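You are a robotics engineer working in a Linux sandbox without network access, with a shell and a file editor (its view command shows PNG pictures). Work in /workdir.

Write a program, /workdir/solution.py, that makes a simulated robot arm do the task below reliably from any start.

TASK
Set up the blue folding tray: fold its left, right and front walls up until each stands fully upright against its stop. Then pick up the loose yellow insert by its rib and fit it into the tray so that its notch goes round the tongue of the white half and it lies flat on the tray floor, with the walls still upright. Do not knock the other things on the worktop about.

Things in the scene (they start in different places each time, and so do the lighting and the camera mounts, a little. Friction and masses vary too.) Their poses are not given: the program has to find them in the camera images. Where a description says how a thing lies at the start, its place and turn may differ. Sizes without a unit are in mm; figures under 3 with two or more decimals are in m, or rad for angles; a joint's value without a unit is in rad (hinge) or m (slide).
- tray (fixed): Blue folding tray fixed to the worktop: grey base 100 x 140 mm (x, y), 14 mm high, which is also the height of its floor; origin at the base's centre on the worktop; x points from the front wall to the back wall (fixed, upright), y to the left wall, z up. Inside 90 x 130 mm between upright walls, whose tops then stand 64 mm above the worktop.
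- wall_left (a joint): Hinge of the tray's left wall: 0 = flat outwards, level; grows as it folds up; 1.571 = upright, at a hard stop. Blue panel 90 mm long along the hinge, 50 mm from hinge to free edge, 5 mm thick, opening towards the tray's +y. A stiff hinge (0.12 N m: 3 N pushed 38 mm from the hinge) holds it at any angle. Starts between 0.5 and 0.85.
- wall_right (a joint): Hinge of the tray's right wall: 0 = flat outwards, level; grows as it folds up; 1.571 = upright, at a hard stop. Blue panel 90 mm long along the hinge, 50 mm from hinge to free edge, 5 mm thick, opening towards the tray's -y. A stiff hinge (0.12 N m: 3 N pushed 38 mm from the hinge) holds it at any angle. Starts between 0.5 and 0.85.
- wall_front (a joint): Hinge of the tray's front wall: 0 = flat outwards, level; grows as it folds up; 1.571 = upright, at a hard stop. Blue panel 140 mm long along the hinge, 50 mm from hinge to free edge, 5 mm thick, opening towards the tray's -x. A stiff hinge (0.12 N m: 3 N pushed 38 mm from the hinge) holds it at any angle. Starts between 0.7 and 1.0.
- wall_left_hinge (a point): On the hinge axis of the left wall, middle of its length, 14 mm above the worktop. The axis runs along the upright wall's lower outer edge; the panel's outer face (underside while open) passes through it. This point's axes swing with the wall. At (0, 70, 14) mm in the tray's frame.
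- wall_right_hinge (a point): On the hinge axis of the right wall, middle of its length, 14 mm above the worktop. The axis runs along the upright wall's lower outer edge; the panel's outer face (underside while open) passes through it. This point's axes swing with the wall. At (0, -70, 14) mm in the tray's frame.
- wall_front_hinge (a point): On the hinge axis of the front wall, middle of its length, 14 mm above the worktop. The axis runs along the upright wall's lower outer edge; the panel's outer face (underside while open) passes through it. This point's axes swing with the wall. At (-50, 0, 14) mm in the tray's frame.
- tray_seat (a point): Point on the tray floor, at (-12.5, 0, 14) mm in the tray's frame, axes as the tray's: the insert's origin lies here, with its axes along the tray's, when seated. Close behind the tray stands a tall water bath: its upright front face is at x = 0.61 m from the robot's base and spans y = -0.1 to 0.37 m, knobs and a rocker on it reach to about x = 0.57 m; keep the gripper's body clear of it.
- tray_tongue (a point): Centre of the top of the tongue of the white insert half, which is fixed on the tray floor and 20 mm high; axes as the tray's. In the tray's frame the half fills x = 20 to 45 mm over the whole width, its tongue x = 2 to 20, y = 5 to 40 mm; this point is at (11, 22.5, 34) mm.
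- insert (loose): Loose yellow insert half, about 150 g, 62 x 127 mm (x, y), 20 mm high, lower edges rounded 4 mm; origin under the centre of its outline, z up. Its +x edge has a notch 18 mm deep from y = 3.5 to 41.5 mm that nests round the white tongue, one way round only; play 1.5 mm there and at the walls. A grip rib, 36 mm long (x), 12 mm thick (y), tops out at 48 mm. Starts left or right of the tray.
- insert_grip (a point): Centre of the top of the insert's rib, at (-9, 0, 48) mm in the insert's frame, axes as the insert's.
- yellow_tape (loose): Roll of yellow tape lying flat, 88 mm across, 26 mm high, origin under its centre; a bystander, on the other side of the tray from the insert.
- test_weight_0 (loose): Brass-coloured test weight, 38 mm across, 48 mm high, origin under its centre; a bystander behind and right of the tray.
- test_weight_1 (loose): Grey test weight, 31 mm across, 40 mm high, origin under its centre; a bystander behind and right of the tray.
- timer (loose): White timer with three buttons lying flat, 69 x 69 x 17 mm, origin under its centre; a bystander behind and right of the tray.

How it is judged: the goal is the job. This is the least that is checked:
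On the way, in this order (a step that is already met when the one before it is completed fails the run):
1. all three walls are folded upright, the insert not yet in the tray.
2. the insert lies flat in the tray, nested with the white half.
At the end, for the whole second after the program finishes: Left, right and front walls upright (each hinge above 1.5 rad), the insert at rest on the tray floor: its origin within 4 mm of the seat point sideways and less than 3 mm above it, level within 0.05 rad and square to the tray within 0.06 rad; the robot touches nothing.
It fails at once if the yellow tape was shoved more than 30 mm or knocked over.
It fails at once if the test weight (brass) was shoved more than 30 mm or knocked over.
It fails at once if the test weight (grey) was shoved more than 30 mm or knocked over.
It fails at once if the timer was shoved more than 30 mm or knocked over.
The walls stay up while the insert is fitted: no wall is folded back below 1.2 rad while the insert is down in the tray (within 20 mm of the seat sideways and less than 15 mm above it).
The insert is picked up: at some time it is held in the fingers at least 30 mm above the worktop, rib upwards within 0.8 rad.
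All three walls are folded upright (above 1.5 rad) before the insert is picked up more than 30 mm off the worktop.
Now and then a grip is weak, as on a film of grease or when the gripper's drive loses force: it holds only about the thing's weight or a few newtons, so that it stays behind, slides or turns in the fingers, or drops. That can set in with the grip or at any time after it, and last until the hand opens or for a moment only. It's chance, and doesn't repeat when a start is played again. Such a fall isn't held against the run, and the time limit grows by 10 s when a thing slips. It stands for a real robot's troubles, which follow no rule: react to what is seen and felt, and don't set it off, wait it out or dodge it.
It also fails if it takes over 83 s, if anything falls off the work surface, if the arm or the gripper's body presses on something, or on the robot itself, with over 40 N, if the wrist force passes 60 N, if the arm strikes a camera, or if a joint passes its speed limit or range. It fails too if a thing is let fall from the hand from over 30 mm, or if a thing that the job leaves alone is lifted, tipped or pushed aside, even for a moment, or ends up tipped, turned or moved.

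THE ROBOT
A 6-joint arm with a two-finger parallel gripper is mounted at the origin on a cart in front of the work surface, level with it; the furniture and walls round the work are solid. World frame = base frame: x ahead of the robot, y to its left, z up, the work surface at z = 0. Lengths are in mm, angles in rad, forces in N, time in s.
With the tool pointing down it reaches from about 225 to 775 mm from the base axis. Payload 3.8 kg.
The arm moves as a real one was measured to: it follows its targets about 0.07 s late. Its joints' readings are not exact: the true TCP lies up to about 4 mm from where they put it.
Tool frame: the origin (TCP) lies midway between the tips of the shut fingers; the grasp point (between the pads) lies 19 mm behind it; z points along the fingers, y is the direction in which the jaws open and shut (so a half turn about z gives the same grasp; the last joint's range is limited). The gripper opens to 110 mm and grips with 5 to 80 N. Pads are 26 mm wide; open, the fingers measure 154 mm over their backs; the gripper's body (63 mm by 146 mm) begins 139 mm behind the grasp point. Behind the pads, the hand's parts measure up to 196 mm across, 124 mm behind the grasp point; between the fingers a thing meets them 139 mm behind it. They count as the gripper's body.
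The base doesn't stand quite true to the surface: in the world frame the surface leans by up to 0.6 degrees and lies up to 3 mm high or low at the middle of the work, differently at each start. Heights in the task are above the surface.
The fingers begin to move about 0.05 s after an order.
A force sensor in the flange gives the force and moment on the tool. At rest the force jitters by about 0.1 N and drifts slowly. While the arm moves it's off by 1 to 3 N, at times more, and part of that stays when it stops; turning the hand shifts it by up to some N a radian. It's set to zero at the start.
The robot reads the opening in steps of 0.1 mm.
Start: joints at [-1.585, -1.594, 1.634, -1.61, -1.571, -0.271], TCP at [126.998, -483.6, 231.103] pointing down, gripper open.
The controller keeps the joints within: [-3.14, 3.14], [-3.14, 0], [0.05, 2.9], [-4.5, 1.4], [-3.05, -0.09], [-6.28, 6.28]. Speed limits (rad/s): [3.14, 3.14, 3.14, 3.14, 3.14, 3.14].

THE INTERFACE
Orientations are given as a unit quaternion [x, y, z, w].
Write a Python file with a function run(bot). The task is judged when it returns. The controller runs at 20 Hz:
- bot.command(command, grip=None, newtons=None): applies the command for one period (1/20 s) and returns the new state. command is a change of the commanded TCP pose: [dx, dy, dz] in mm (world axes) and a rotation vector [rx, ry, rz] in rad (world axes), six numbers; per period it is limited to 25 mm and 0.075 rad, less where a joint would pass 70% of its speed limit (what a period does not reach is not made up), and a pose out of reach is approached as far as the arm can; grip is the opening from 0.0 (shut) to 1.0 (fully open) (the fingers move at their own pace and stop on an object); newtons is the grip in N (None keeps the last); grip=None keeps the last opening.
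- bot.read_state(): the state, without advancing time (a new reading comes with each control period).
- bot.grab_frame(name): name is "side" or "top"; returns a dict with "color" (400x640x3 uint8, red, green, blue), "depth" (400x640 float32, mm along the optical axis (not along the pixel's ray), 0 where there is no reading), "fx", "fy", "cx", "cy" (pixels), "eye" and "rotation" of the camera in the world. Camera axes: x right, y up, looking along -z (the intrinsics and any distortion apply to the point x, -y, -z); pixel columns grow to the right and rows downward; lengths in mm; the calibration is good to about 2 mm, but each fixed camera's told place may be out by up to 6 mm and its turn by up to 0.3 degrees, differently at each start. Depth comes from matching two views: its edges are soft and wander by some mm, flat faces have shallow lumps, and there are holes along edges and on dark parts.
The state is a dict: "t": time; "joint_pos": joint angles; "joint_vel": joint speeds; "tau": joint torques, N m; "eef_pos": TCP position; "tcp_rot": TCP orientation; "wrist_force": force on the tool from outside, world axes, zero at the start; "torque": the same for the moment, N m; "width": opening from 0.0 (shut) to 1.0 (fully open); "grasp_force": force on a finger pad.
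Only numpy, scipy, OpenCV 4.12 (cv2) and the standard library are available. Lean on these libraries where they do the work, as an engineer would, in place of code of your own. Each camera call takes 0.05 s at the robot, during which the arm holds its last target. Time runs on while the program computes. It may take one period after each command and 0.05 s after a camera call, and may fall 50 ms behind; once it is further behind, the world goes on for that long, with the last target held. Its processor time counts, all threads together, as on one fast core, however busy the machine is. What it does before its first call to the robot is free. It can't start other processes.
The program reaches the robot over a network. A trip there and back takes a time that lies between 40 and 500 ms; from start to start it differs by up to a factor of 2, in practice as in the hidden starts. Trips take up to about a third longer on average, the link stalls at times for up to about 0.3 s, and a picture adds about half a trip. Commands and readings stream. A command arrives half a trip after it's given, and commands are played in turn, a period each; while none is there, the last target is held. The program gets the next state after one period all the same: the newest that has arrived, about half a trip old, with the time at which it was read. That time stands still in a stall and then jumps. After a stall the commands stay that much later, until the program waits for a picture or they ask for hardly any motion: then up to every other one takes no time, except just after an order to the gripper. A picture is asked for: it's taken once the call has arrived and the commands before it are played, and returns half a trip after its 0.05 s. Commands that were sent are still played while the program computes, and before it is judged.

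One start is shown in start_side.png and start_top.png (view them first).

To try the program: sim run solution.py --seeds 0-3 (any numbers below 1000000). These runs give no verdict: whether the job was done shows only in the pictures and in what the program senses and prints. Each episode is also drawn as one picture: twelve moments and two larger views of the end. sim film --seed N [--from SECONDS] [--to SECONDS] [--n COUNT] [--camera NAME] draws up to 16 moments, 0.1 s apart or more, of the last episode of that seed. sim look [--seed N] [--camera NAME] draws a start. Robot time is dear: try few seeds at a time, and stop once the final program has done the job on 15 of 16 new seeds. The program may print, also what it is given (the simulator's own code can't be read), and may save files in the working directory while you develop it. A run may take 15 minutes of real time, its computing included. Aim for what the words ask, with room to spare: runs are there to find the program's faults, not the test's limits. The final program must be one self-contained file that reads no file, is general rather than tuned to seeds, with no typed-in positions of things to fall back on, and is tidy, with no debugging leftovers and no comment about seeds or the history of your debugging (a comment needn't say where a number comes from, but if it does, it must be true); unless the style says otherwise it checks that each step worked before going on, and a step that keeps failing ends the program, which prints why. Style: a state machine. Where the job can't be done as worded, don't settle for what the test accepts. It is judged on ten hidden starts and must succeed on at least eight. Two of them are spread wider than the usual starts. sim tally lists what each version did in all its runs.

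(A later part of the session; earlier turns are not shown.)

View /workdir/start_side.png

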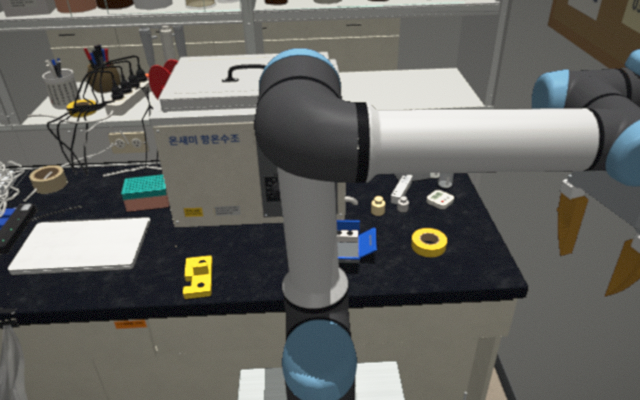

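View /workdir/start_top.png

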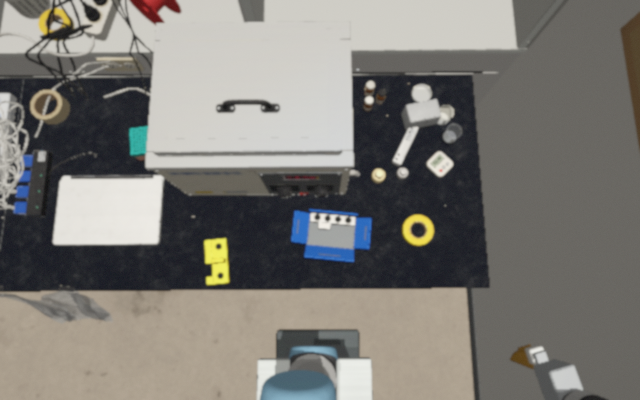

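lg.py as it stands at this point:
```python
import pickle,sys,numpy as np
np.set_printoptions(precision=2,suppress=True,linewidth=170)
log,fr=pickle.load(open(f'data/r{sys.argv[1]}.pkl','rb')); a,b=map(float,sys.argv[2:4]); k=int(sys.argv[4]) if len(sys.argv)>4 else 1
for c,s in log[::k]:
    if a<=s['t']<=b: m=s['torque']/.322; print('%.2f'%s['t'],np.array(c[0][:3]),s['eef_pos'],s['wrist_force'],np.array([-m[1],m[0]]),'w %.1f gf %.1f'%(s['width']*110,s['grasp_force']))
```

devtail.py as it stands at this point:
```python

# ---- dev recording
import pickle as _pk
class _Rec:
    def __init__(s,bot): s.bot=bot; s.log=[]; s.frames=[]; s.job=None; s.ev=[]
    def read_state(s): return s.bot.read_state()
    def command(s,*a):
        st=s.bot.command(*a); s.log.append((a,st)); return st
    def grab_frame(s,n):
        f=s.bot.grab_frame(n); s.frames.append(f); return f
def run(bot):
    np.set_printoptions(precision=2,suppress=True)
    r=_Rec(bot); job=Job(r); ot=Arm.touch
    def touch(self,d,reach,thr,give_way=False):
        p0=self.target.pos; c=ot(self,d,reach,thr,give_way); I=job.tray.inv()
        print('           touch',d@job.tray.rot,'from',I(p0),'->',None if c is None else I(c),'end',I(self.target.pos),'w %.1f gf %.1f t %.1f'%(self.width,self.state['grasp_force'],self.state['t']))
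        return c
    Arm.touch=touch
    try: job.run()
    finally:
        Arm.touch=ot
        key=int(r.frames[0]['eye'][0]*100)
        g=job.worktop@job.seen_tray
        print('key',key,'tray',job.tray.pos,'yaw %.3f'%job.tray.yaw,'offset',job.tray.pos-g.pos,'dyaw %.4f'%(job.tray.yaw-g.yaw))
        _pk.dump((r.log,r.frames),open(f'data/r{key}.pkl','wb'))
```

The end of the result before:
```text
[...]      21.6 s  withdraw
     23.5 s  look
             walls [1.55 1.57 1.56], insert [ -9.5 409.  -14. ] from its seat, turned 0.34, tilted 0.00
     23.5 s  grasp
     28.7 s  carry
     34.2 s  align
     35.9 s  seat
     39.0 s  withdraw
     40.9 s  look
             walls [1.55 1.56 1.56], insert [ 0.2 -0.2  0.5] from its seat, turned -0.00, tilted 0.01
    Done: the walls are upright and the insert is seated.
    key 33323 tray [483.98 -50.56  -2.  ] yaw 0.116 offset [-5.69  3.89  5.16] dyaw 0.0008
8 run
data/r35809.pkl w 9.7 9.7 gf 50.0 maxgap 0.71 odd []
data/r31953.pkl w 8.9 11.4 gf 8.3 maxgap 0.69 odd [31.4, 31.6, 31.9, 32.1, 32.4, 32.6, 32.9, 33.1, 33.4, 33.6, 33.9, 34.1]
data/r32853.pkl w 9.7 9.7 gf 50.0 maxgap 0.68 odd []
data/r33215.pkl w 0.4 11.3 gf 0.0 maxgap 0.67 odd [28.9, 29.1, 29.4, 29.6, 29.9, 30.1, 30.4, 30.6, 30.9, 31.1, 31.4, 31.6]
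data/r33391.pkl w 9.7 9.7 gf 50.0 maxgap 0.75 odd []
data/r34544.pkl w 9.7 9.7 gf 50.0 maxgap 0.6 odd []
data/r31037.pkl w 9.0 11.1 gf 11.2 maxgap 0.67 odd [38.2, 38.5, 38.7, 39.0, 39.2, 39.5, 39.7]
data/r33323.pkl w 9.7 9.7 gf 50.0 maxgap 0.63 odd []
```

```bash
cd /workdir; python3 lg.py 31953 30.6 41.2 4 | cut -c1-7,25-; echo; python3 lg.py 33215 28.3 29.6; echo; python3 lg.py 31037 37.8 40.2 3; grep -A28 -E "^seed (101|106):" o.txt | grep touch | tail -20; sim tally | tail -2
```

```text
30.77 [ 547.51 -295.7    18.9 ] [ 2.06 -7.47 -1.2 ] [-0.52  0.28] w 9.7 gf 50.0
30.98 [ 547.31 -295.51   33.14] [ 2.38 -7.67 -2.56] [-0.32  0.48] w 9.7 gf 50.0
31.18 [ 547.58 -295.68   62.95] [ 3.76 -6.48 -2.35] [-0.31  0.49] w 9.7 gf 50.0
31.38 [ 547.6  -295.7    92.72] [ 1.95 -6.86 -1.74] [-0.35  0.56] w 11.1 gf 12.5
31.57 [] [ 547.77 -295.82  109.54] [ 2.54 -7.69 -0.16] [-0.2   0.31] w 8.9 gf 50.0
31.77 [] [ 543.17 -283.44  109.76] [ 3.15 -9.38 -0.33] [ 0.04 -0.39] w 8.9 gf 50.0
31.98 [] [ 527.68 -238.02  109.78] [ 1.73 -9.3  -2.41] [-0.16  0.2 ] w 8.9 gf 50.0
32.17 [] [ 508.75 -177.84  109.91] [-0.31 -6.68 -0.49] [-0.28  0.43] w 8.9 gf 50.0
32.38 [] [ 492.76 -117.8   109.93] [-1.63 -8.37 -0.99] [-0.22  0.41] w 8.9 gf 50.0
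32.58 [] [480.65 -57.79 109.95] [-1.09 -8.09 -1.86] [-0.12  0.37] w 8.9 gf 50.0
32.77 [] [472.39   2.22 109.94] [-1.94 -6.47 -1.92] [-0.14  0.33] w 8.9 gf 50.0
32.98 [] [467.25  62.22 109.93] [-1.93 -5.69 -2.26] [-0.13  0.41] w 8.9 gf 50.0
33.17 [] [464.39 109.95 109.92] [-2.12 -3.78 -1.34] [-0.07  1.06] w 8.9 gf 50.0
33.38 [ 124.65 109.89] [-3.32 -4.54 -1.33] [-0.04  0.52] w 8.9 gf 50.0
33.58 [.65 124.57 109.89] [-3.09 -5.04 -0.83] [-0.02  0.24] w 8.9 gf 50.0
33.77 [] [463.66 124.55 109.89] [-2.83 -4.87 -1.26] [-0.04  0.2 ] w 8.9 gf 50.0
33.98 [] [463.69 124.53 108.02] [-2.16 -5.35 -1.42] [-0.09  0.27] w 8.9 gf 50.0
34.17 [] [463.72 124.53 105.07] [-2.59 -5.43 -0.57] [-0.13  0.25] w 8.9 gf 50.0
34.38 [] [463.76 124.5  102.11] [-2.8  -4.91 -0.9 ] [-0.06  0.21] w 8.9 gf 50.0
34.58 [] [463.81 124.48  99.14] [-2.58 -5.31 -0.76] [-0.13  0.25] w 8.9 gf 50.0
34.77 [] [463.85 124.46  96.17] [-2.68 -4.18 -0.81] [-0.11  0.23] w 8.9 gf 50.0
34.98 [] [463.88 124.44  93.21] [-3.38 -5.04 -0.95] [-0.08  0.25] w 8.9 gf 50.0
35.17 [] [463.94 124.44  90.25] [-3.25 -4.84 -0.92] [-0.1   0.22] w 8.9 gf 50.0
35.38 [] [463.96 124.43  87.27] [-2.74 -5.57 -0.27] [-0.13  0.28] w 8.9 gf 50.0
35.58 [] [464.01 124.4   84.31] [-2.51 -4.77 -1.27] [-0.06  0.17] w 8.9 gf 50.0
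35.77 [] [464.06 124.4   81.34] [-2.57 -4.62 -0.83] [-0.04  0.19] w 8.9 gf 50.0
35.98 [] [464.11 124.38  78.39] [-3.11 -4.08 -1.6 ] [0.  0.2] w 8.9 gf 50.0
36.17 [] [464.14 124.36  75.41] [-2.19 -5.3  -1.26] [-0.05  0.27] w 8.9 gf 50.0
36.38 [] [464.18 124.33  72.45] [-3.24 -4.35 -1.96] [0.05 0.2 ] w 8.9 gf 50.0
36.58 [] [464.24 124.32  69.49] [-2.57 -4.47 -0.89] [-0.07  0.26] w 8.9 gf 50.0
36.77 [ 124.3   66.54] [-2.02 -4.96 -1.84] [0.02 0.21] w 8.9 gf 50.0
36.98 [464.83 124.46  65.87] [-3.48 -4.46 -1.18] [-0.72  0.01] w 8.9 gf 50.0
37.17 [ 125.71  66.1 ] [-1.88 -5.03 -0.76] [0.25 0.3 ] w 8.9 gf 50.0
37.38 [475.   125.82  66.  ] [-2.72 -4.95 -1.11] [-0.2   0.18] w 8.9 gf 50.0
37.58 [477.76 126.19  66.06] [-3.17 -4.88 -0.94] [-0.09  0.21] w 8.9 gf 50.0
37.77 [480.51 126.59  66.09] [-3.07 -5.12 -1.86] [-0.06  0.24] w 8.9 gf 50.0
37.98 [482.92 126.94  66.02] [-7.67 -5.81  0.42] [-5.63 -0.63] w 8.9 gf 50.0
38.17 [] [482.37 126.84  65.97] [-2.63 -4.64 -1.07] [0.23 0.32] w 8.9 gf 50.0
38.38 [] [471.79 125.36  65.95] [-2.68 -4.81 -1.43] [0.04 0.2 ] w 8.9 gf 50.0
38.58 [ 123.5   65.8 ] [-3.4  -5.03 -0.65] [-0.64  0.11] w 8.9 gf 50.0
38.77 [] [456.41 123.18  65.84] [-2.29 -4.93 -1.22] [-0.08  0.27] w 8.9 gf 50.0
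38.98 [] [456.45 123.17  63.95] [-3.01 -5.36 -2.01] [0.08 0.23] w 8.9 gf 50.0
39.17 [] [456.46 123.16  61.  ] [-2.79 -5.88 -1.24] [-0.08  0.26] w 8.9 gf 50.0
39.38 [] [456.51 123.14  58.03] [-2.85 -5.11 -1.43] [0.02 0.22] w 8.9 gf 50.0
39.58 [] [456.53 123.12  55.07] [-2.71 -4.12 -1.19] [-0.08  0.24] w 8.9 gf 50.0
39.77 [] [456.58 123.1   52.11] [-2.45 -5.05 -1.04] [-0.06  0.26] w 8.9 gf 50.0
39.98 [] [456.63 123.09  49.16] [-2.84 -4.36 -0.66] [-0.12  0.2 ] w 8.9 gf 50.0
40.17 [] [456.67 123.06  46.2 ] [-3.   -5.37 -1.52] [0.   0.23] w 8.9 gf 50.0
40.38 [] [456.7  123.06  43.24] [-2.67 -4.88 -1.67] [0.03 0.22] w 8.9 gf 50.0
40.58 [] [456.76 123.04  40.28] [-3.33 -4.52 -0.78] [-0.02  0.26] w 8.9 gf 50.0
40.77 [] [456.79 123.02  37.32] [-2.52 -5.17 -1.32] [0.01 0.26] w 8.9 gf 50.0
40.98 [] [457.23 122.99  34.87] [-6.81 -5.34 12.41] [-3.63 -0.02] w 8.9 gf 50.0
41.17 [ 123.01  35.9 ] [-2.75 -4.96  0.12] [-0.12  0.24] w 23.0 gf 0.0

28.33 [ 0.01 -0.02  0.25] [ 542.39 -405.78   16.19] [-0.73 -2.26 -0.53] [-0.27 -0.27] w 38.0 gf 0.0
28.38 [0. 0. 0.] [ 542.44 -405.83   16.8 ] [-0.18 -2.03 -0.07] [-0.19 -0.31] w 38.0 gf 0.0
28.43 [0. 0. 0.] [ 542.49 -405.86   17.1 ] [-0.92 -1.26 -0.39] [-0.24 -0.26] w 37.4 gf 0.0
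28.48 [0. 0. 0.] [ 542.49 -405.88   17.17] [-0.66 -1.52 -0.36] [-0.25 -0.21] w 26.5 gf 0.0
28.53 [0. 0. 0.] [ 542.4  -405.8    17.11] [ 3.59 -3.48  0.09] [ 3.29 -1.87] w 10.8 gf 15.5
28.58 [0. 0. 0.] [ 542.48 -405.83   17.17] [-0.93 -1.33  0.36] [-0.57  0.19] w 9.7 gf 50.0
28.63 [0. 0. 0.] [ 542.47 -405.82   17.16] [-1.04 -1.59  0.67] [-0.51  0.12] w 9.7 gf 50.0
28.68 [0. 0. 0.] [ 542.47 -405.81   17.17] [-1.04 -1.63  0.52] [-0.54  0.12] w 9.7 gf 50.0
28.73 [0. 0. 0.] [ 542.45 -405.84   17.15] [-0.96 -1.81 -0.16] [-0.31 -0.18] w 9.2 gf 50.5
28.78 [0. 0. 0.] [ 542.46 -405.83   17.12] [-0.5  -1.87 -0.11] [-0.1  -0.36] w 11.1 gf 12.3
28.83 [0. 0. 0.] [ 542.47 -405.82   17.13] [-0.92 -1.77 -0.23] [-0.19 -0.21] w 11.3 gf 9.7
28.88 [0. 0. 0.] [ 542.45 -405.82   17.09] [-0.84 -1.96 -0.18] [-0.22 -0.22] w 11.3 gf 9.4
28.93 [0. 0. 0.] [ 542.44 -405.82   17.1 ] [-0.74 -2.07 -0.25] [-0.23 -0.25] w 11.3 gf 9.3
28.98 [0.   0.   0.73] [ 542.47 -405.8    17.1 ] [-0.99 -1.76 -0.45] [-0.23 -0.21] w 11.3 gf 9.3
29.03 [0.   0.   2.19] [ 542.39 -405.74   17.2 ] [-0.99 -2.09 -1.82] [-0.31 -0.26] w 11.3 gf 9.3
29.08 [0.   0.   3.65] [ 542.31 -405.67   17.96] [-1.29 -1.97 -2.13] [-0.32 -0.3 ] w 11.3 gf 9.3
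29.13 [0.   0.   5.12] [ 542.25 -405.6    20.03] [-1.02 -2.17 -1.92] [-0.26 -0.32] w 11.2 gf 9.3
29.18 [0.   0.   6.58] [ 542.21 -405.58   23.63] [-2.01 -1.01 -2.32] [-0.31 -0.18] w 11.1 gf 9.3
29.23 [0.   0.   7.04] [ 542.2  -405.58   28.72] [-1.58 -1.96 -2.51] [-0.41 -0.23] w 10.8 gf 9.3
29.28 [0.   0.   7.04] [ 542.26 -405.61   35.15] [-1.6  -1.43 -1.82] [-0.4  -0.23] w 10.0 gf 9.3
29.33 [0.   0.   7.04] [ 542.33 -405.7    42.2 ] [-2.08 -1.36 -1.33] [-1.62  0.48] w 7.5 gf 5.7
29.38 [0.   0.   7.04] [ 542.42 -405.77   49.4 ] [-2.41 -1.33 -0.21] [-0.29 -0.24] w 2.7 gf 0.0
29.43 [0.   0.   1.03] [ 542.46 -405.82   56.54] [-1.1  -1.59 -0.72] [-0.22 -0.23] w 0.9 gf 0.0
29.48 [0.   0.   3.08] [ 542.7  -406.07   62.58] [-0.84 -2.46  1.74] [-0.25 -0.33] w 0.4 gf 0.0
29.53 [0.   0.   5.13] [ 542.72 -406.11   65.5 ] [-1.19 -1.54 -0.73] [-0.38 -0.2 ] w 0.4 gf 0.0
29.58 [0.   0.   6.99] [ 542.41 -405.77   68.26] [-0.99 -1.01 -2.59] [-0.49 -0.19] w 0.4 gf 0.0

37.83 [ 0.01  0.01 -0.8 ] [485.4  -83.92  66.63] [-3.46 -3.14 -0.66] [-0.19 -0.26] w 9.7 gf 50.0
37.98 [ 0.01  0.01 -0.8 ] [485.4  -83.9   64.22] [-2.93 -3.36 -0.71] [-0.22 -0.26] w 9.7 gf 50.0
38.12 [ 0.01  0.01 -0.8 ] [485.4  -83.88  61.79] [-3.59 -3.58  0.38] [-0.15 -0.22] w 9.7 gf 50.0
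38.27 [ 0.01  0.01 -0.8 ] [485.43 -83.87  59.41] [-3.37 -3.2  -0.2 ] [-0.2  -0.23] w 11.1 gf 11.7
38.42 [ 0.01  0.01 -0.8 ] [485.44 -83.85  56.99] [-3.44 -3.36 -0.13] [-0.17 -0.24] w 9.0 gf 50.0
38.58 [ 0.01  0.01 -0.8 ] [485.46 -83.83  54.6 ] [-3.77 -3.52 -0.45] [-0.23 -0.24] w 9.0 gf 50.0
38.73 [ 0.01  0.01 -0.8 ] [485.48 -83.82  52.21] [-3.7  -2.9  -0.13] [-0.18 -0.23] w 9.0 gf 50.0
38.88 [ 0.01  0.01 -0.8 ] [485.49 -83.81  49.81] [-2.84 -3.54  0.27] [-0.14 -0.25] w 9.0 gf 50.0
39.02 [ 0.01  0.01 -0.8 ] [485.51 -83.77  47.4 ] [-2.72 -3.17 -0.36] [-0.16 -0.19] w 9.0 gf 50.0
39.17 [ 0.01  0.01 -0.8 ] [485.52 -83.76  45.  ] [-3.5  -3.68 -1.01] [-0.23 -0.21] w 9.0 gf 50.0
39.33 [ 0.01  0.01 -0.8 ] [485.56 -83.75  42.62] [-2.63 -3.38 -1.27] [-0.23 -0.27] w 9.0 gf 50.0
39.48 [ 0.01  0.01 -0.8 ] [485.57 -83.73  40.22] [-3.2  -3.93 -0.47] [-0.19 -0.29] w 9.0 gf 50.0
39.62 [ 0.01  0.01 -0.8 ] [485.58 -83.73  37.81] [-3.57 -4.54  0.23] [-0.18 -0.23] w 9.0 gf 50.0
39.77 [ 0.01  0.01 -0.8 ] [485.6  -83.7   35.41] [-3.87 -3.38  0.02] [-0.17 -0.26] w 9.0 gf 50.0
39.92 [0. 0. 0.] [486.14 -83.91  34.59] [-9.16 -1.03 18.65] [-5.92  2.27] w 9.0 gf 50.0
40.08 [0. 0. 0.] [485.76 -83.77  35.48] [-2.58 -3.91 -0.07] [-0.2  -0.33] w 25.8 gf 0.0
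               touch [ 0.  1. -0.] from [  2. -19.  24.] -> [ 2.03 -2.82 24.02] end [ 2.   -2.82 24.  ] w 0.4 gf 2.8 t 9.6
               touch [1. 0. 0.] from [-15.  32.  24.] -> [-8.87 32.   23.83] end [-8.87 32.   24.  ] w 0.4 gf 6.0 t 11.2
               touch [-0. -1. -0.] from [-20.    41.65  56.58] -> [-19.74  37.37  56.81] end [-20.    37.37  56.58] w 63.8 gf 5.4 t 15.4
               touch [ 1.  0. -0.] from [-64.72  -0.    51.88] -> [-60.75   0.01  51.65] end [-60.75  -0.    51.88] w 46.7 gf 6.8 t 18.8
               touch [0. 1. 0.] from [-20.   -44.94  51.88] -> [-19.68 -40.99  52.21] end [-20.   -40.99  51.88] w 57.2 gf 5.2 t 22.8
               touch [ 0. -0. -1.] from [  13.56 -427.04   28.  ] -> [  13.65 -427.16   18.94] end [  13.56 -427.04   18.94] w 38.0 gf 7.7 t 29.9
               touch [ 0. -0. -1.] from [ -9.5   0.  116. ] -> None end [-9.5  0.  72. ] w 8.9 gf 50.0 t 36.8
               touch [ 1.  0. -0.] from [ 1.  0. 72.] -> [ 9.03  0.03 71.78] end [ 9.03  0.   72.  ] w 8.9 gf 50.0 t 38.0
               touch [ 0. -0. -1.] from [-17.47   0.    72.  ] -> [-17.36  -0.03  41.86] end [-17.48   0.    41.86] w 8.9 gf 50.0 t 41.0
               touch [ 0. -0. -1.] from [-13. -35.  25.] -> [-12.95 -35.03  11.09] end [-13.   -35.    11.09] w 0.4 gf 8.0 t 5.2
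               touch [ 1. -0. -0.] from [-10. -40.  24.] -> [  7.29 -40.    23.99] end [  7.29 -40.    24.  ] w 0.4 gf 4.7 t 6.8
               touch [-0.  1.  0.] from [  2. -19.  24.] -> [ 2.03  0.99 24.08] end [ 2.    0.99 24.  ] w 0.4 gf 2.9 t 8.9
               touch [ 1. -0. -0.] from [-15.  32.  24.] -> [-9.14 32.01 23.92] end [-9.14 32.   24.  ] w 0.4 gf 5.6 t 10.3
               touch [-0. -1. -0.] from [-20.    42.05  55.18] -> [-19.8   37.91  55.19] end [-20.    37.91  55.18] w 63.0 gf 6.0 t 14.4
               touch [1. 0. 0.] from [-64.72   0.    51.88] -> [-60.78  -0.1   51.79] end [-60.78   0.    51.88] w 48.2 gf 6.4 t 17.7
               touch [0. 1. 0.] from [-20.   -42.69  53.15] -> [-19.75 -38.66  53.64] end [-20.   -38.66  53.15] w 61.7 gf 4.9 t 21.7
               touch [-0. -0. -1.] from [  9.54 319.37  28.  ] -> [  9.76 319.4   19.41] end [  9.54 319.37  19.41] w 38.0 gf 11.4 t 28.9
               touch [-0. -0. -1.] from [ -9.5    0.   112.99] -> None end [-9.5 -0.  72. ] w 9.7 gf 50.0 t 35.6
               touch [1. 0. 0.] from [ 1. -0. 72.] -> [12.99  0.08 71.78] end [12.99 -0.   72.  ] w 9.7 gf 50.0 t 36.9
               touch [-0. -0. -1.] from [-13.51  -0.    72.  ] -> [-13.55  -0.    38.41] end [-13.51  -0.    38.41] w 9.0 gf 50.0 t 39.9
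version 4, dev.py: 11 runs, on seeds 10,13,24,100-107; peak wrist force 34 N, highest fall 0 mm, largest shift of a thing to be left alone 0 mm
The program as it stands hasn't run.
```

```bash
cd /workdir; grep -E "^seed.*ran|from \[ *1\. +-?0\. +72|turned .*tilted 0.00|^    key| 72\.  \] -> \[" o.txt | cut -c1-135 | uniq; python3 lg.py 36029 36.0 40.8 1 | awk 'NR<36||NR%3==0'
```

```text
seed 100: ran (45.24 s, 1.02 s of it while the program computed)
             walls [0.71 0.94 0.59], insert [ 10.9 380.8 -14. ] from its seat, turned -0.03, tilted 0.00
             walls [1.56 1.57 1.57], insert [ 10.9 380.8 -14. ] from its seat, turned -0.03, tilted 0.00
               touch [ 1.  0. -0.] from [ 1.  0. 72.] -> [ 7.96  0.04 71.85] end [ 7.96 -0.   72.  ] w 9.7 gf 50.0 t 37.4
               touch [ 0. -0. -1.] from [-18.54   0.    72.  ] -> [-18.59   0.02  36.67] end [-18.54   0.    36.67] w 9.7 gf 50.0 t 40.
    key 32853 tray [519.51 -48.89  -2.23] yaw 0.077 offset [-2.06  7.64 -0.96] dyaw -0.0002
seed 101: ran (45.51 s, 1.11 s of it while the program computed)
             walls [0.51 1.01 0.73], insert [  25. -422.  -14.] from its seat, turned 1.55, tilted 0.00
             walls [1.57 1.57 1.56], insert [  25.  -422.1  -14. ] from its seat, turned 1.55, tilted 0.00
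               touch [ 1.  0. -0.] from [ 1.  0. 72.] -> [ 9.03  0.03 71.78] end [ 9.03  0.   72.  ] w 8.9 gf 50.0 t 38.0
               touch [ 0. -0. -1.] from [-17.47   0.    72.  ] -> [-17.36  -0.03  41.86] end [-17.48   0.    41.86] w 8.9 gf 50.0 t 41.
    key 31953 tray [474.82 125.21  -5.87] yaw 0.140 offset [-5.06 -1.63  1.41] dyaw -0.0026
seed 102: ran (41.48 s, 1.0 s of it while the program computed)
             walls [0.7  0.77 0.57], insert [-12.5 186.7 -14. ] from its seat, turned -1.21, tilted 0.00
             walls [1.56 1.58 1.57], insert [-12.5 186.8 -14. ] from its seat, turned -1.21, tilted 0.00
               touch [ 1. -0.  0.] from [ 1. -0. 72.] -> [ 7.98  0.02 71.73] end [ 7.98 -0.   72.  ] w 9.7 gf 50.0 t 34.2
               touch [-0.  0. -1.] from [-18.52  -0.    72.  ] -> [-18.63   0.02  36.38] end [-18.52  -0.    36.38] w 9.7 gf 50.0 t 37.
    key 35809 tray [472.55  41.99  -3.26] yaw -0.104 offset [-10.18  -4.68  -3.65] dyaw -0.0033
seed 103: ran (53.53 s, 1.5 s of it while the program computed)
             walls [0.63 0.74 0.58], insert [ -50.3 -494.3  -14. ] from its seat, turned -2.30, tilted 0.00
             walls [1.57 1.56 1.56], insert [ -50.2 -494.4  -14. ] from its seat, turned -2.30, tilted 0.00
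             walls [1.56 1.56 1.56], insert [ -47.  -497.2  -14. ] from its seat, turned -2.29, tilted 0.00
               touch [1. 0. 0.] from [ 1. -0. 72.] -> [13.84  0.03 71.84] end [13.84 -0.   72.  ] w 9.1 gf 50.0 t 45.9
               touch [-0.  0. -1.] from [-12.66  -0.    72.  ] -> [-12.31   0.    35.56] end [-12.66  -0.    35.56] w 9.1 gf 50.0 t 49.
    key 33215 tray [513.25  87.84  -4.57] yaw 0.178 offset [ -5.13 -13.03   1.73] dyaw -0.0018
seed 104: ran (45.72 s, 1.18 s of it while the program computed)
             walls [0.69 0.86 0.59], insert [  32.4 -358.8  -14. ] from its seat, turned 0.04, tilted 0.00
             walls [1.57 1.57 1.56], insert [  32.5 -358.8  -14. ] from its seat, turned 0.05, tilted 0.00
               touch [ 1. -0.  0.] from [ 1. -0. 72.] -> [11.16 -0.03 71.85] end [11.16 -0.   72.  ] w 9.7 gf 50.0 t 37.9
               touch [-0. -0. -1.] from [-15.34  -0.    72.  ] -> [-15.43  -0.    36.41] end [-15.34  -0.    36.41] w 9.7 gf 50.0 t 41.
    key 33391 tray [526.06  42.67  -1.93] yaw -0.191 offset [ 2.53 -2.03 -0.27] dyaw -0.0065
seed 105: ran (42.53 s, 0.89 s of it while the program computed)
             walls [0.68 0.94 0.67], insert [ 57.  274.7 -14. ] from its seat, turned -1.49, tilted 0.00
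             walls [1.56 1.56 1.56], insert [ 57.  274.8 -14. ] from its seat, turned -1.49, tilted 0.00
               touch [ 1. -0. -0.] from [ 1. -0. 72.] -> [ 8.89  0.05 71.87] end [ 8.89 -0.   72.  ] w 9.7 gf 50.0 t 35.3
               touch [ 0.  0. -1.] from [-17.61  -0.    72.  ] -> [-17.67   0.07  36.55] end [-17.61  -0.    36.55] w 9.7 gf 50.0 t 38.
    key 34544 tray [482.74 -59.26   1.55] yaw 0.003 offset [-9.09 -9.92 -2.95] dyaw 0.0038
seed 106: ran (44.33 s, 1.25 s of it while the program computed)
             walls [0.54 0.97 0.59], insert [ 18.5 323.2 -14. ] from its seat, turned 2.26, tilted 0.00
             walls [1.57 1.59 1.57], insert [ 18.5 323.2 -14. ] from its seat, turned 2.26, tilted 0.00
               touch [1. 0. 0.] from [ 1. -0. 72.] -> [12.99  0.08 71.78] end [12.99 -0.   72.  ] w 9.7 gf 50.0 t 36.9
               touch [-0. -0. -1.] from [-13.51  -0.    72.  ] -> [-13.55  -0.    38.41] end [-13.51  -0.    38.41] w 9.0 gf 50.0 t 39.
    key 31037 tray [499.35 -81.67  -2.91] yaw 0.133 offset [-2.07  2.69 -1.87] dyaw 0.0012
seed 107: ran (42.88 s, 1.16 s of it while the program computed)
             walls [0.81 0.77 0.82], insert [ -9.5 409.  -14. ] from its seat, turned 0.34, tilted 0.00
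             walls [1.55 1.57 1.56], insert [ -9.5 409.  -14. ] from its seat, turned 0.34, tilted 0.00
               touch [1. 0. 0.] from [ 1. -0. 72.] -> [ 9.92  0.07 71.73] end [ 9.92 -0.   72.  ] w 9.7 gf 50.0 t 35.4
               touch [-0. -0. -1.] from [-16.58  -0.    72.  ] -> [-16.26  -0.16  36.93] end [-16.58  -0.    36.93] w 9.7 gf 50.0 t 38.
    key 33323 tray [483.98 -50.56  -2.  ] yaw 0.116 offset [-5.69  3.89  5.16] dyaw 0.0008
36.02 [0. 0. 0.] [508.34  42.94  70.92] [ 3.41 -3.27 -2.23] [ 0.62 -0.18] w 9.7 gf 50.0
36.07 [0. 0. 0.] [508.63  42.88  70.82] [ 2.04 -3.04 -2.49] [ 0.   -0.07] w 9.7 gf 50.0
36.12 [ 0.79 -0.1  -0.  ] [508.58  42.92  70.78] [ 2.2  -3.16 -2.13] [-0.   -0.09] w 9.7 gf 50.0
36.17 [ 0.79 -0.1  -0.  ] [508.73  42.95  70.78] [ 1.64 -2.66 -2.03] [-0.31 -0.02] w 9.7 gf 50.0
36.22 [ 0.79 -0.1  -0.  ] [509.36  42.87  70.81] [ 2.15 -3.08 -2.48] [-0.13 -0.03] w 9.7 gf 50.0
36.27 [ 0.79 -0.1  -0.  ] [510.14  42.74  70.81] [ 2.18 -2.75 -2.06] [-0.04 -0.07] w 9.7 gf 50.0
36.32 [ 0.79 -0.1  -0.  ] [510.94  42.65  70.83] [ 2.38 -2.78 -1.81] [-0.04 -0.1 ] w 9.7 gf 50.0
36.37 [ 0.79 -0.1  -0.  ] [511.73  42.56  70.81] [ 2.19 -2.5  -2.66] [-0.08 -0.12] w 9.7 gf 50.0
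36.42 [ 0.79 -0.1  -0.  ] [512.56  42.46  70.82] [ 2.08 -2.56 -2.54] [-0.04 -0.09] w 9.7 gf 50.0
36.47 [ 0.79 -0.1  -0.  ] [513.33  42.37  70.81] [ 3.08 -3.18 -2.6 ] [-0.12 -0.04] w 9.7 gf 50.0
36.52 [ 0.79 -0.1  -0.  ] [514.13  42.25  70.8 ] [ 2.67 -2.62 -2.34] [-0.06 -0.08] w 9.7 gf 50.0
36.57 [ 0.79 -0.1  -0.  ] [514.93  42.18  70.81] [ 1.97 -2.7  -2.41] [-0.04 -0.1 ] w 9.7 gf 50.0
36.62 [ 0.79 -0.1  -0.  ] [515.73  42.07  70.82] [ 1.75 -3.06 -1.98] [-0.06 -0.09] w 9.7 gf 50.0
36.67 [ 0.79 -0.1  -0.  ] [516.5   41.98  70.79] [ 1.83 -2.72 -1.82] [-0.   -0.07] w 9.7 gf 50.0
36.72 [ 0.79 -0.1  -0.  ] [517.3   41.85  70.81] [ 1.32 -3.11 -2.48] [-0.01 -0.07] w 9.7 gf 50.0
36.77 [ 0.79 -0.1  -0.  ] [518.1   41.77  70.78] [ 1.86 -2.84 -1.63] [ 0.02 -0.08] w 9.7 gf 50.0
36.82 [ 0.79 -0.1  -0.  ] [518.91  41.66  70.82] [ 2.35 -2.42 -1.73] [ 0.03 -0.06] w 9.7 gf 50.0
36.87 [ 0.79 -0.1  -0.  ] [519.68  41.57  70.79] [ 1.38 -2.15 -1.85] [-0.03 -0.1 ] w 9.7 gf 50.0
36.92 [ 0.79 -0.1  -0.  ] [520.49  41.48  70.8 ] [ 2.15 -2.36 -2.71] [-0.08 -0.06] w 9.7 gf 50.0
36.97 [ 0.79 -0.1  -0.  ] [521.29  41.38  70.79] [ 1.94 -2.66 -1.94] [-0.1  -0.05] w 9.7 gf 50.0
37.02 [ 0.79 -0.1  -0.  ] [521.67  41.35  70.62] [-4.82 -2.36 -1.11] [-6.46  0.6 ] w 9.7 gf 50.0
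37.07 [-2.36  0.29  0.01] [521.95  41.34  70.4 ] [-8.6  -1.75  1.14] [-10.62   1.12] w 9.7 gf 50.0
37.12 [-0.68  0.08  0.  ] [521.81  41.36  70.25] [-1.71 -2.26 -2.67] [-3.81  0.56] w 9.7 gf 50.0
37.17 [-2.04  0.25  0.01] [521.31  41.37  70.54] [ 2.07 -3.17 -1.28] [ 0.07 -0.09] w 9.7 gf 50.0
37.22 [-3.41  0.42  0.01] [520.25  41.48  70.67] [ 2.71 -2.95 -1.77] [ 0.34 -0.16] w 9.7 gf 50.0
37.27 [-3.51  0.43  0.01] [518.24  41.73  70.76] [ 2.68 -2.81 -2.33] [ 0.48 -0.16] w 9.7 gf 50.0
37.32 [-3.51  0.43  0.01] [515.11  42.12  70.77] [ 2.03 -2.11 -2.55] [ 0.08 -0.1 ] w 9.7 gf 50.0
37.37 [-3.51  0.43  0.01] [511.61  42.56  70.78] [ 1.93 -2.5  -1.23] [ 0.09 -0.08] w 9.7 gf 50.0
37.42 [-3.51  0.43  0.01] [508.09  43.01  70.79] [ 2.77 -2.71 -2.07] [-0.02 -0.13] w 9.7 gf 50.0
37.47 [-3.41  0.42  0.01] [504.57  43.44  70.82] [ 2.42 -2.71 -2.34] [-0.02 -0.1 ] w 9.7 gf 50.0
37.52 [-2.04  0.25  0.01] [501.09  43.85  70.84] [ 2.86 -2.06 -2.52] [-0.06 -0.09] w 9.7 gf 50.0
37.57 [-0.68  0.08  0.  ] [497.93  44.26  70.85] [ 0.84 -2.63 -1.71] [-0.39 -0.03] w 9.7 gf 50.0
37.62 [0. 0. 0.] [495.93  44.54  70.89] [ 1.21 -2.57 -1.96] [-0.5 -0. ] w 9.7 gf 50.0
37.67 [0. 0. 0.] [495.14  44.65  70.95] [ 1.52 -2.79 -1.79] [-0.33 -0.05] w 9.7 gf 50.0
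37.72 [0. 0. 0.] [494.97  44.65  70.94] [ 1.84 -2.93 -2.21] [-0.09 -0.05] w 9.7 gf 50.0
37.77 [-0.   0.  -0.8] [494.98  44.63  70.93] [ 1.99 -2.92 -2.08] [-0.04 -0.1 ] w 9.7 gf 50.0
37.92 [-0.   0.  -0.8] [495.03  44.63  69.31] [ 1.98 -2.77 -2.1 ] [-0.05 -0.07] w 9.7 gf 50.0
38.07 [-0.   0.  -0.8] [494.98  44.64  66.88] [ 1.79 -2.85 -1.6 ] [ 0.04 -0.1 ] w 9.7 gf 50.0
38.22 [-0.   0.  -0.8] [494.96  44.64  64.45] [ 2.42 -2.72 -2.14] [-0.05 -0.08] w 9.7 gf 50.0
38.37 [-0.   0.  -0.8] [494.96  44.66  62.06] [ 2.26 -2.34 -2.21] [-0.06 -0.07] w 9.7 gf 50.0
38.52 [-0.   0.  -0.8] [494.95  44.66  59.66] [ 2.28 -2.98 -1.39] [ 0.04 -0.09] w 9.7 gf 50.0
38.67 [-0.   0.  -0.8] [494.94  44.67  57.26] [ 2.61 -2.21 -1.94] [ 0.   -0.06] w 9.7 gf 50.0
38.82 [-0.   0.  -0.8] [494.95  44.66  54.87] [ 2.66 -2.93 -2.  ] [-0.01 -0.12] w 9.7 gf 50.0
38.97 [-0.   0.  -0.8] [494.94  44.69  52.46] [ 2.72 -2.95 -1.31] [ 0.06 -0.08] w 9.7 gf 50.0
39.12 [-0.   0.  -0.8] [494.93  44.68  50.07] [ 2.1  -3.01 -1.97] [ 0.01 -0.13] w 9.7 gf 50.0
39.27 [-0.   0.  -0.8] [494.93  44.71  47.67] [ 1.7  -3.36 -1.67] [ 0.07 -0.06] w 9.7 gf 50.0
39.37 [-0.   0.  -0.8] [494.92  44.7   46.07] [ 1.96 -2.24 -2.11] [ 0.02 -0.1 ] w 9.7 gf 50.0
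39.57 [0. 0. 0.] [494.88  44.71  44.43] [ 1.95 -3.28 -2.  ] [ 0.03 -0.1 ] w 9.7 gf 50.0
39.72 [-0.    0.   -0.58] [494.89  44.73  43.43] [ 1.89 -2.93 -2.04] [-0.07 -0.04] w 9.7 gf 50.0
39.87 [-0.    0.   -0.55] [494.92  44.72  41.89] [ 1.46 -3.02 -2.57] [-0.05 -0.09] w 9.7 gf 50.0
40.02 [-0.    0.   -0.48] [494.89  44.72  40.43] [ 2.01 -2.94 -1.9 ] [-0.01 -0.07] w 9.7 gf 50.0
40.17 [-0.    0.   -0.68] [494.9   44.72  38.64] [ 2.46 -2.86 -1.74] [-0.03 -0.04] w 9.7 gf 50.0
40.32 [-0.    0.   -0.39] [494.9   44.73  37.25] [ 2.7  -3.   -1.55] [ 0.04 -0.1 ] w 9.7 gf 50.0
40.47 [-0.    0.   -0.65] [494.89  44.74  35.46] [ 1.88 -3.42 -1.71] [-0.   -0.03] w 9.7 gf 50.0
40.62 [ 0.01 -0.01  3.03] [495.51  44.64  34.8 ] [-3.1  -2.   21.29] [-5.85  0.82] w 9.7 gf 50.0
40.77 [0. 0. 0.] [496.14  44.55  34.67] [ 5.67 -3.1   6.93] [ 2.45 -0.25] w 9.7 gf 50.0
```

```bash
cd /workdir; python3 - <<'E'
s=open('devtail.py').read()
s=s.replace('''        st=s.bot.command(*a);''','''        j=s.job
        if s.cond and j.arm.holding:
            x,y,z=j.tray.inv()(j.arm.target.pos)
            if eval(s.cond): s.cond=None; s.left=9; print('   INJECT',x,y,z,j.arm.state['t'])
        if s.left>0: s.left-=1; a=(a[0],12.6/110,a[2])
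        st=s.bot.command(*a);''').replace("s.ev=[]","s.left=0; s.cond=open('inject.txt').read().strip()").replace("job=Job(r);","job=r.job=Job(r);")
open('devtail.py','w').write(s)
E
cat > inj.sh <<'E'
cat solution.py devtail.py > dev.py; echo "$2" > inject.txt; sim run dev.py --seeds $1 > o_$1.txt; head -2 o_$1.txt; sed -n '/INJECT/,$p' o_$1.txt; : > inject.txt
E
bash inj.sh 102 "abs(y)<1 and z<100"; bash inj.sh 105 "abs(y)<1 and z<73 and x>5";  bash inj.sh 104 "abs(y)<95"
```

```text
seed 102: ran (69.98 s, 1.32 s of it while the program computed)
  peaks (forces smoothed over 0.04 s; joint_speed as a share of its limit): {'wrist_N': 27.74, 'joint_speed': 0.69}
       INJECT -9.500000000000057 -5.684341886080802e-14 99.69582080667628 31.05
             carry failed: the insert slipped out of the fingers
     31.6 s  withdraw
     33.1 s  look
             walls [1.53 1.51 1.56], insert [10.5  1.6 16.9] from its seat, turned 0.02, tilted 0.44
     33.1 s  grasp
               touch [ 0.42  0.07 -0.9 ] from [-30.3   -2.7   79.28] -> [-13.83   0.16  44.66] end [-14.01   0.15  44.57] w 38.0 gf 12.6 t 38.0
     38.7 s  set_down
               touch [-0.   -0.01 -1.  ] from [-27.05 191.46  51.46] -> [-27.07 191.19  21.55] end [-27.15 191.21  21.55] w 9.8 gf 50.1 t 43.7
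     44.2 s  withdraw
     46.6 s  look
             walls [1.56 1.52 1.57], insert [-14.4 187.4 -14. ] from its seat, turned -1.21, tilted 0.00
     46.6 s  fold
               touch [ 1. -0.  0.] from [-65.11   0.    51.94] -> [-60.77  -0.03  51.77] end [-60.77  -0.    51.94] w 30.0 gf 6.5 t 49.6
     49.9 s  withdraw
     51.5 s  look
             walls [1.56 1.58 1.57], insert [-14.3 187.5 -14. ] from its seat, turned -1.21, tilted 0.00
     51.5 s  grasp
               touch [ 0. -0. -1.] from [-29.2  192.06  28.  ] -> [-29.15 192.04  19.67] end [-29.2  192.06  19.67] w 38.0 gf 7.3 t 55.8
     56.5 s  carry
               touch [-0. -0. -1.] from [ -9.5   0.  113.3] -> None end [-9.5 -0.  72. ] w 9.7 gf 50.0 t 61.7
     61.7 s  align
               touch [ 1. -0.  0.] from [ 1. -0. 72.] -> [ 7.82 -0.01 71.68] end [ 7.82 -0.   72.  ] w 9.7 gf 50.0 t 62.8
     63.3 s  seat
               touch [-0. -0. -1.] from [-18.68  -0.    72.  ] -> [-18.69  -0.01  36.56] end [-18.68  -0.    36.56] w 9.7 gf 50.0 t 65.8
     66.3 s  withdraw
     68.2 s  look
             walls [1.55 1.57 1.57], insert [-0.4 -1.3  0.2] from its seat, turned 0.00, tilted 0.02
    Done: the walls are upright and the insert is seated.
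    key 35809 tray [472.55  41.97  -3.26] yaw -0.104 offset [-10.18  -4.7   -3.65] dyaw -0.0031
seed 102 drawn, picture: /workdir/pics/film_20_102.png
1 run
seed 105: ran (64.5 s, 1.52 s of it while the program computed)
  peaks (forces smoothed over 0.04 s; joint_speed as a share of its limit): {'wrist_N': 36.67, 'joint_speed': 0.62}
       INJECT 5.621070766090952 -7.105427357601002e-14 72.00000000000009 35.1667
               touch [ 1. -0. -0.] from [ 1. -0. 72.] -> [15.    0.   71.95] end [15. -0. 72.] w 9.1 gf 50.0 t 36.0
     36.5 s  seat
               touch [ 0.  0. -1.] from [-11.5  -0.   72. ] -> [-11.35  -0.05  52.76] end [-11.5   -0.    52.76] w 9.1 gf 50.0 t 38.1
             seat failed: the insert stops well above the floor
     38.1 s  set_down
               touch [ 0. -0. -1.] from [ 42.35 279.6   50.35] -> [ 42.45 279.74  36.74] end [ 42.37 279.54  36.74] w 9.1 gf 50.0 t 42.2
     42.8 s  withdraw
     45.3 s  look
             walls [1.56 1.56 1.56], insert [ 53.1 280.5 -14. ] from its seat, turned -1.49, tilted 0.00
     45.3 s  grasp
               touch [ 0.  0. -1.] from [ 41.16 285.35  28.  ] -> [ 41.21 285.36  18.36] end [ 41.16 285.35  18.36] w 38.0 gf 6.7 t 50.0
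     50.7 s  carry
               touch [ 0.  0. -1.] from [ -9.5    0.   108.46] -> None end [-9.5 -0.  72. ] w 9.7 gf 50.0 t 55.9
     55.9 s  align
               touch [ 1. -0. -0.] from [ 1. -0. 72.] -> [ 9.13  0.06 71.73] end [ 9.13 -0.   72.  ] w 9.7 gf 50.0 t 57.1
     57.6 s  seat
               touch [ 0.  0. -1.] from [-17.37  -0.    72.  ] -> [-17.44   0.07  36.47] end [-17.37  -0.    36.47] w 9.7 gf 50.0 t 60.1
     60.6 s  withdraw
     62.5 s  look
             walls [1.56 1.56 1.56], insert [ 0.1 -0.7 -0.1] from its seat, turned 0.00, tilted 0.01
    Done: the walls are upright and the insert is seated.
    key 34544 tray [482.75 -59.25   1.53] yaw 0.002 offset [-9.08 -9.91 -2.97] dyaw 0.0034
seed 105 drawn, picture: /workdir/pics/film_21_105.png
1 run
seed 104: ran (54.05 s, 1.48 s of it while the program computed)
  peaks (forces smoothed over 0.04 s; joint_speed as a share of its limit): {'wrist_N': 25.92, 'joint_speed': 0.43}
       INJECT -2.989829017659133 -89.68059720322742 112.01773891446032 32.4333
             carry failed: the insert slipped out of the fingers
     33.1 s  withdraw
     34.6 s  look
             walls [1.54 1.57 1.53], insert [  4.4 -42.1  39.9] from its seat, turned -0.05, tilted 0.35
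     34.6 s  grasp
               touch [ 0.   -0.34 -0.94] from [-12.97 -22.65 106.44] -> [-12.78 -34.81  73.35] end [-12.9  -34.77  73.33] w 38.0 gf 7.0 t 40.1
     40.8 s  carry
               touch [ 0.  0. -1.] from [ -9.5    0.   111.67] -> None end [-9.5  0.  72. ] w 9.7 gf 50.0 t 44.9
     44.9 s  align
               touch [ 1. -0. -0.] from [ 1.  0. 72.] -> [ 9.39 -0.   71.75] end [ 9.39  0.   72.  ] w 9.7 gf 50.0 t 46.2
     46.7 s  seat
               touch [ 0.  0. -1.] from [-17.11   0.    72.  ] -> [-17.26  -0.02  36.5 ] end [-17.11  -0.    36.5 ] w 9.7 gf 50.0 t 49.5
     50.0 s  withdraw
     52.0 s  look
             walls [1.57 1.56 1.56], insert [ 0.2 -0.3 -0.2] from its seat, turned -0.01, tilted 0.02
    Done: the walls are upright and the insert is seated.
    key 33391 tray [526.07  42.74  -1.75] yaw -0.191 offset [ 2.54 -1.96 -0.08] dyaw -0.0062
seed 104 drawn, picture: /workdir/pics/film_22_104.png
1 run
```

```bash
cd /workdir; sim film --seed 102 --from 31 --to 40 --n 12 --camera side; sim film --seed 104 --from 32.3 --to 42 --n 12 --camera side; sim tally | tail -3;  python3 -c "
import pickle,cv2,numpy as np
o=[]
for k in (35809,33391):
  log,fr=pickle.load(open(f'data/r{k}.pkl','rb'))
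  o.append(cv2.resize(fr[4]['color'][160:270,240:380,::-1],None,fx=5,fy=5,interpolation=cv2.INTER_CUBIC))
cv2.imwrite('m.png',np.hstack(o))"
```

View /workdir/m.png

```text
picture: /workdir/pics/part_1_102.png
picture: /workdir/pics/part_2_104.png
version 4, dev.py: 11 runs, on seeds 10,13,24,100-107; peak wrist force 34 N, highest fall 0 mm, largest shift of a thing to be left alone 0 mm
version 5, dev.py: 3 runs, on seeds 102,104-105; peak wrist force 37 N, highest fall 31 mm, largest shift of a thing to be left alone 0 mm
The program as it stands hasn't run.
```

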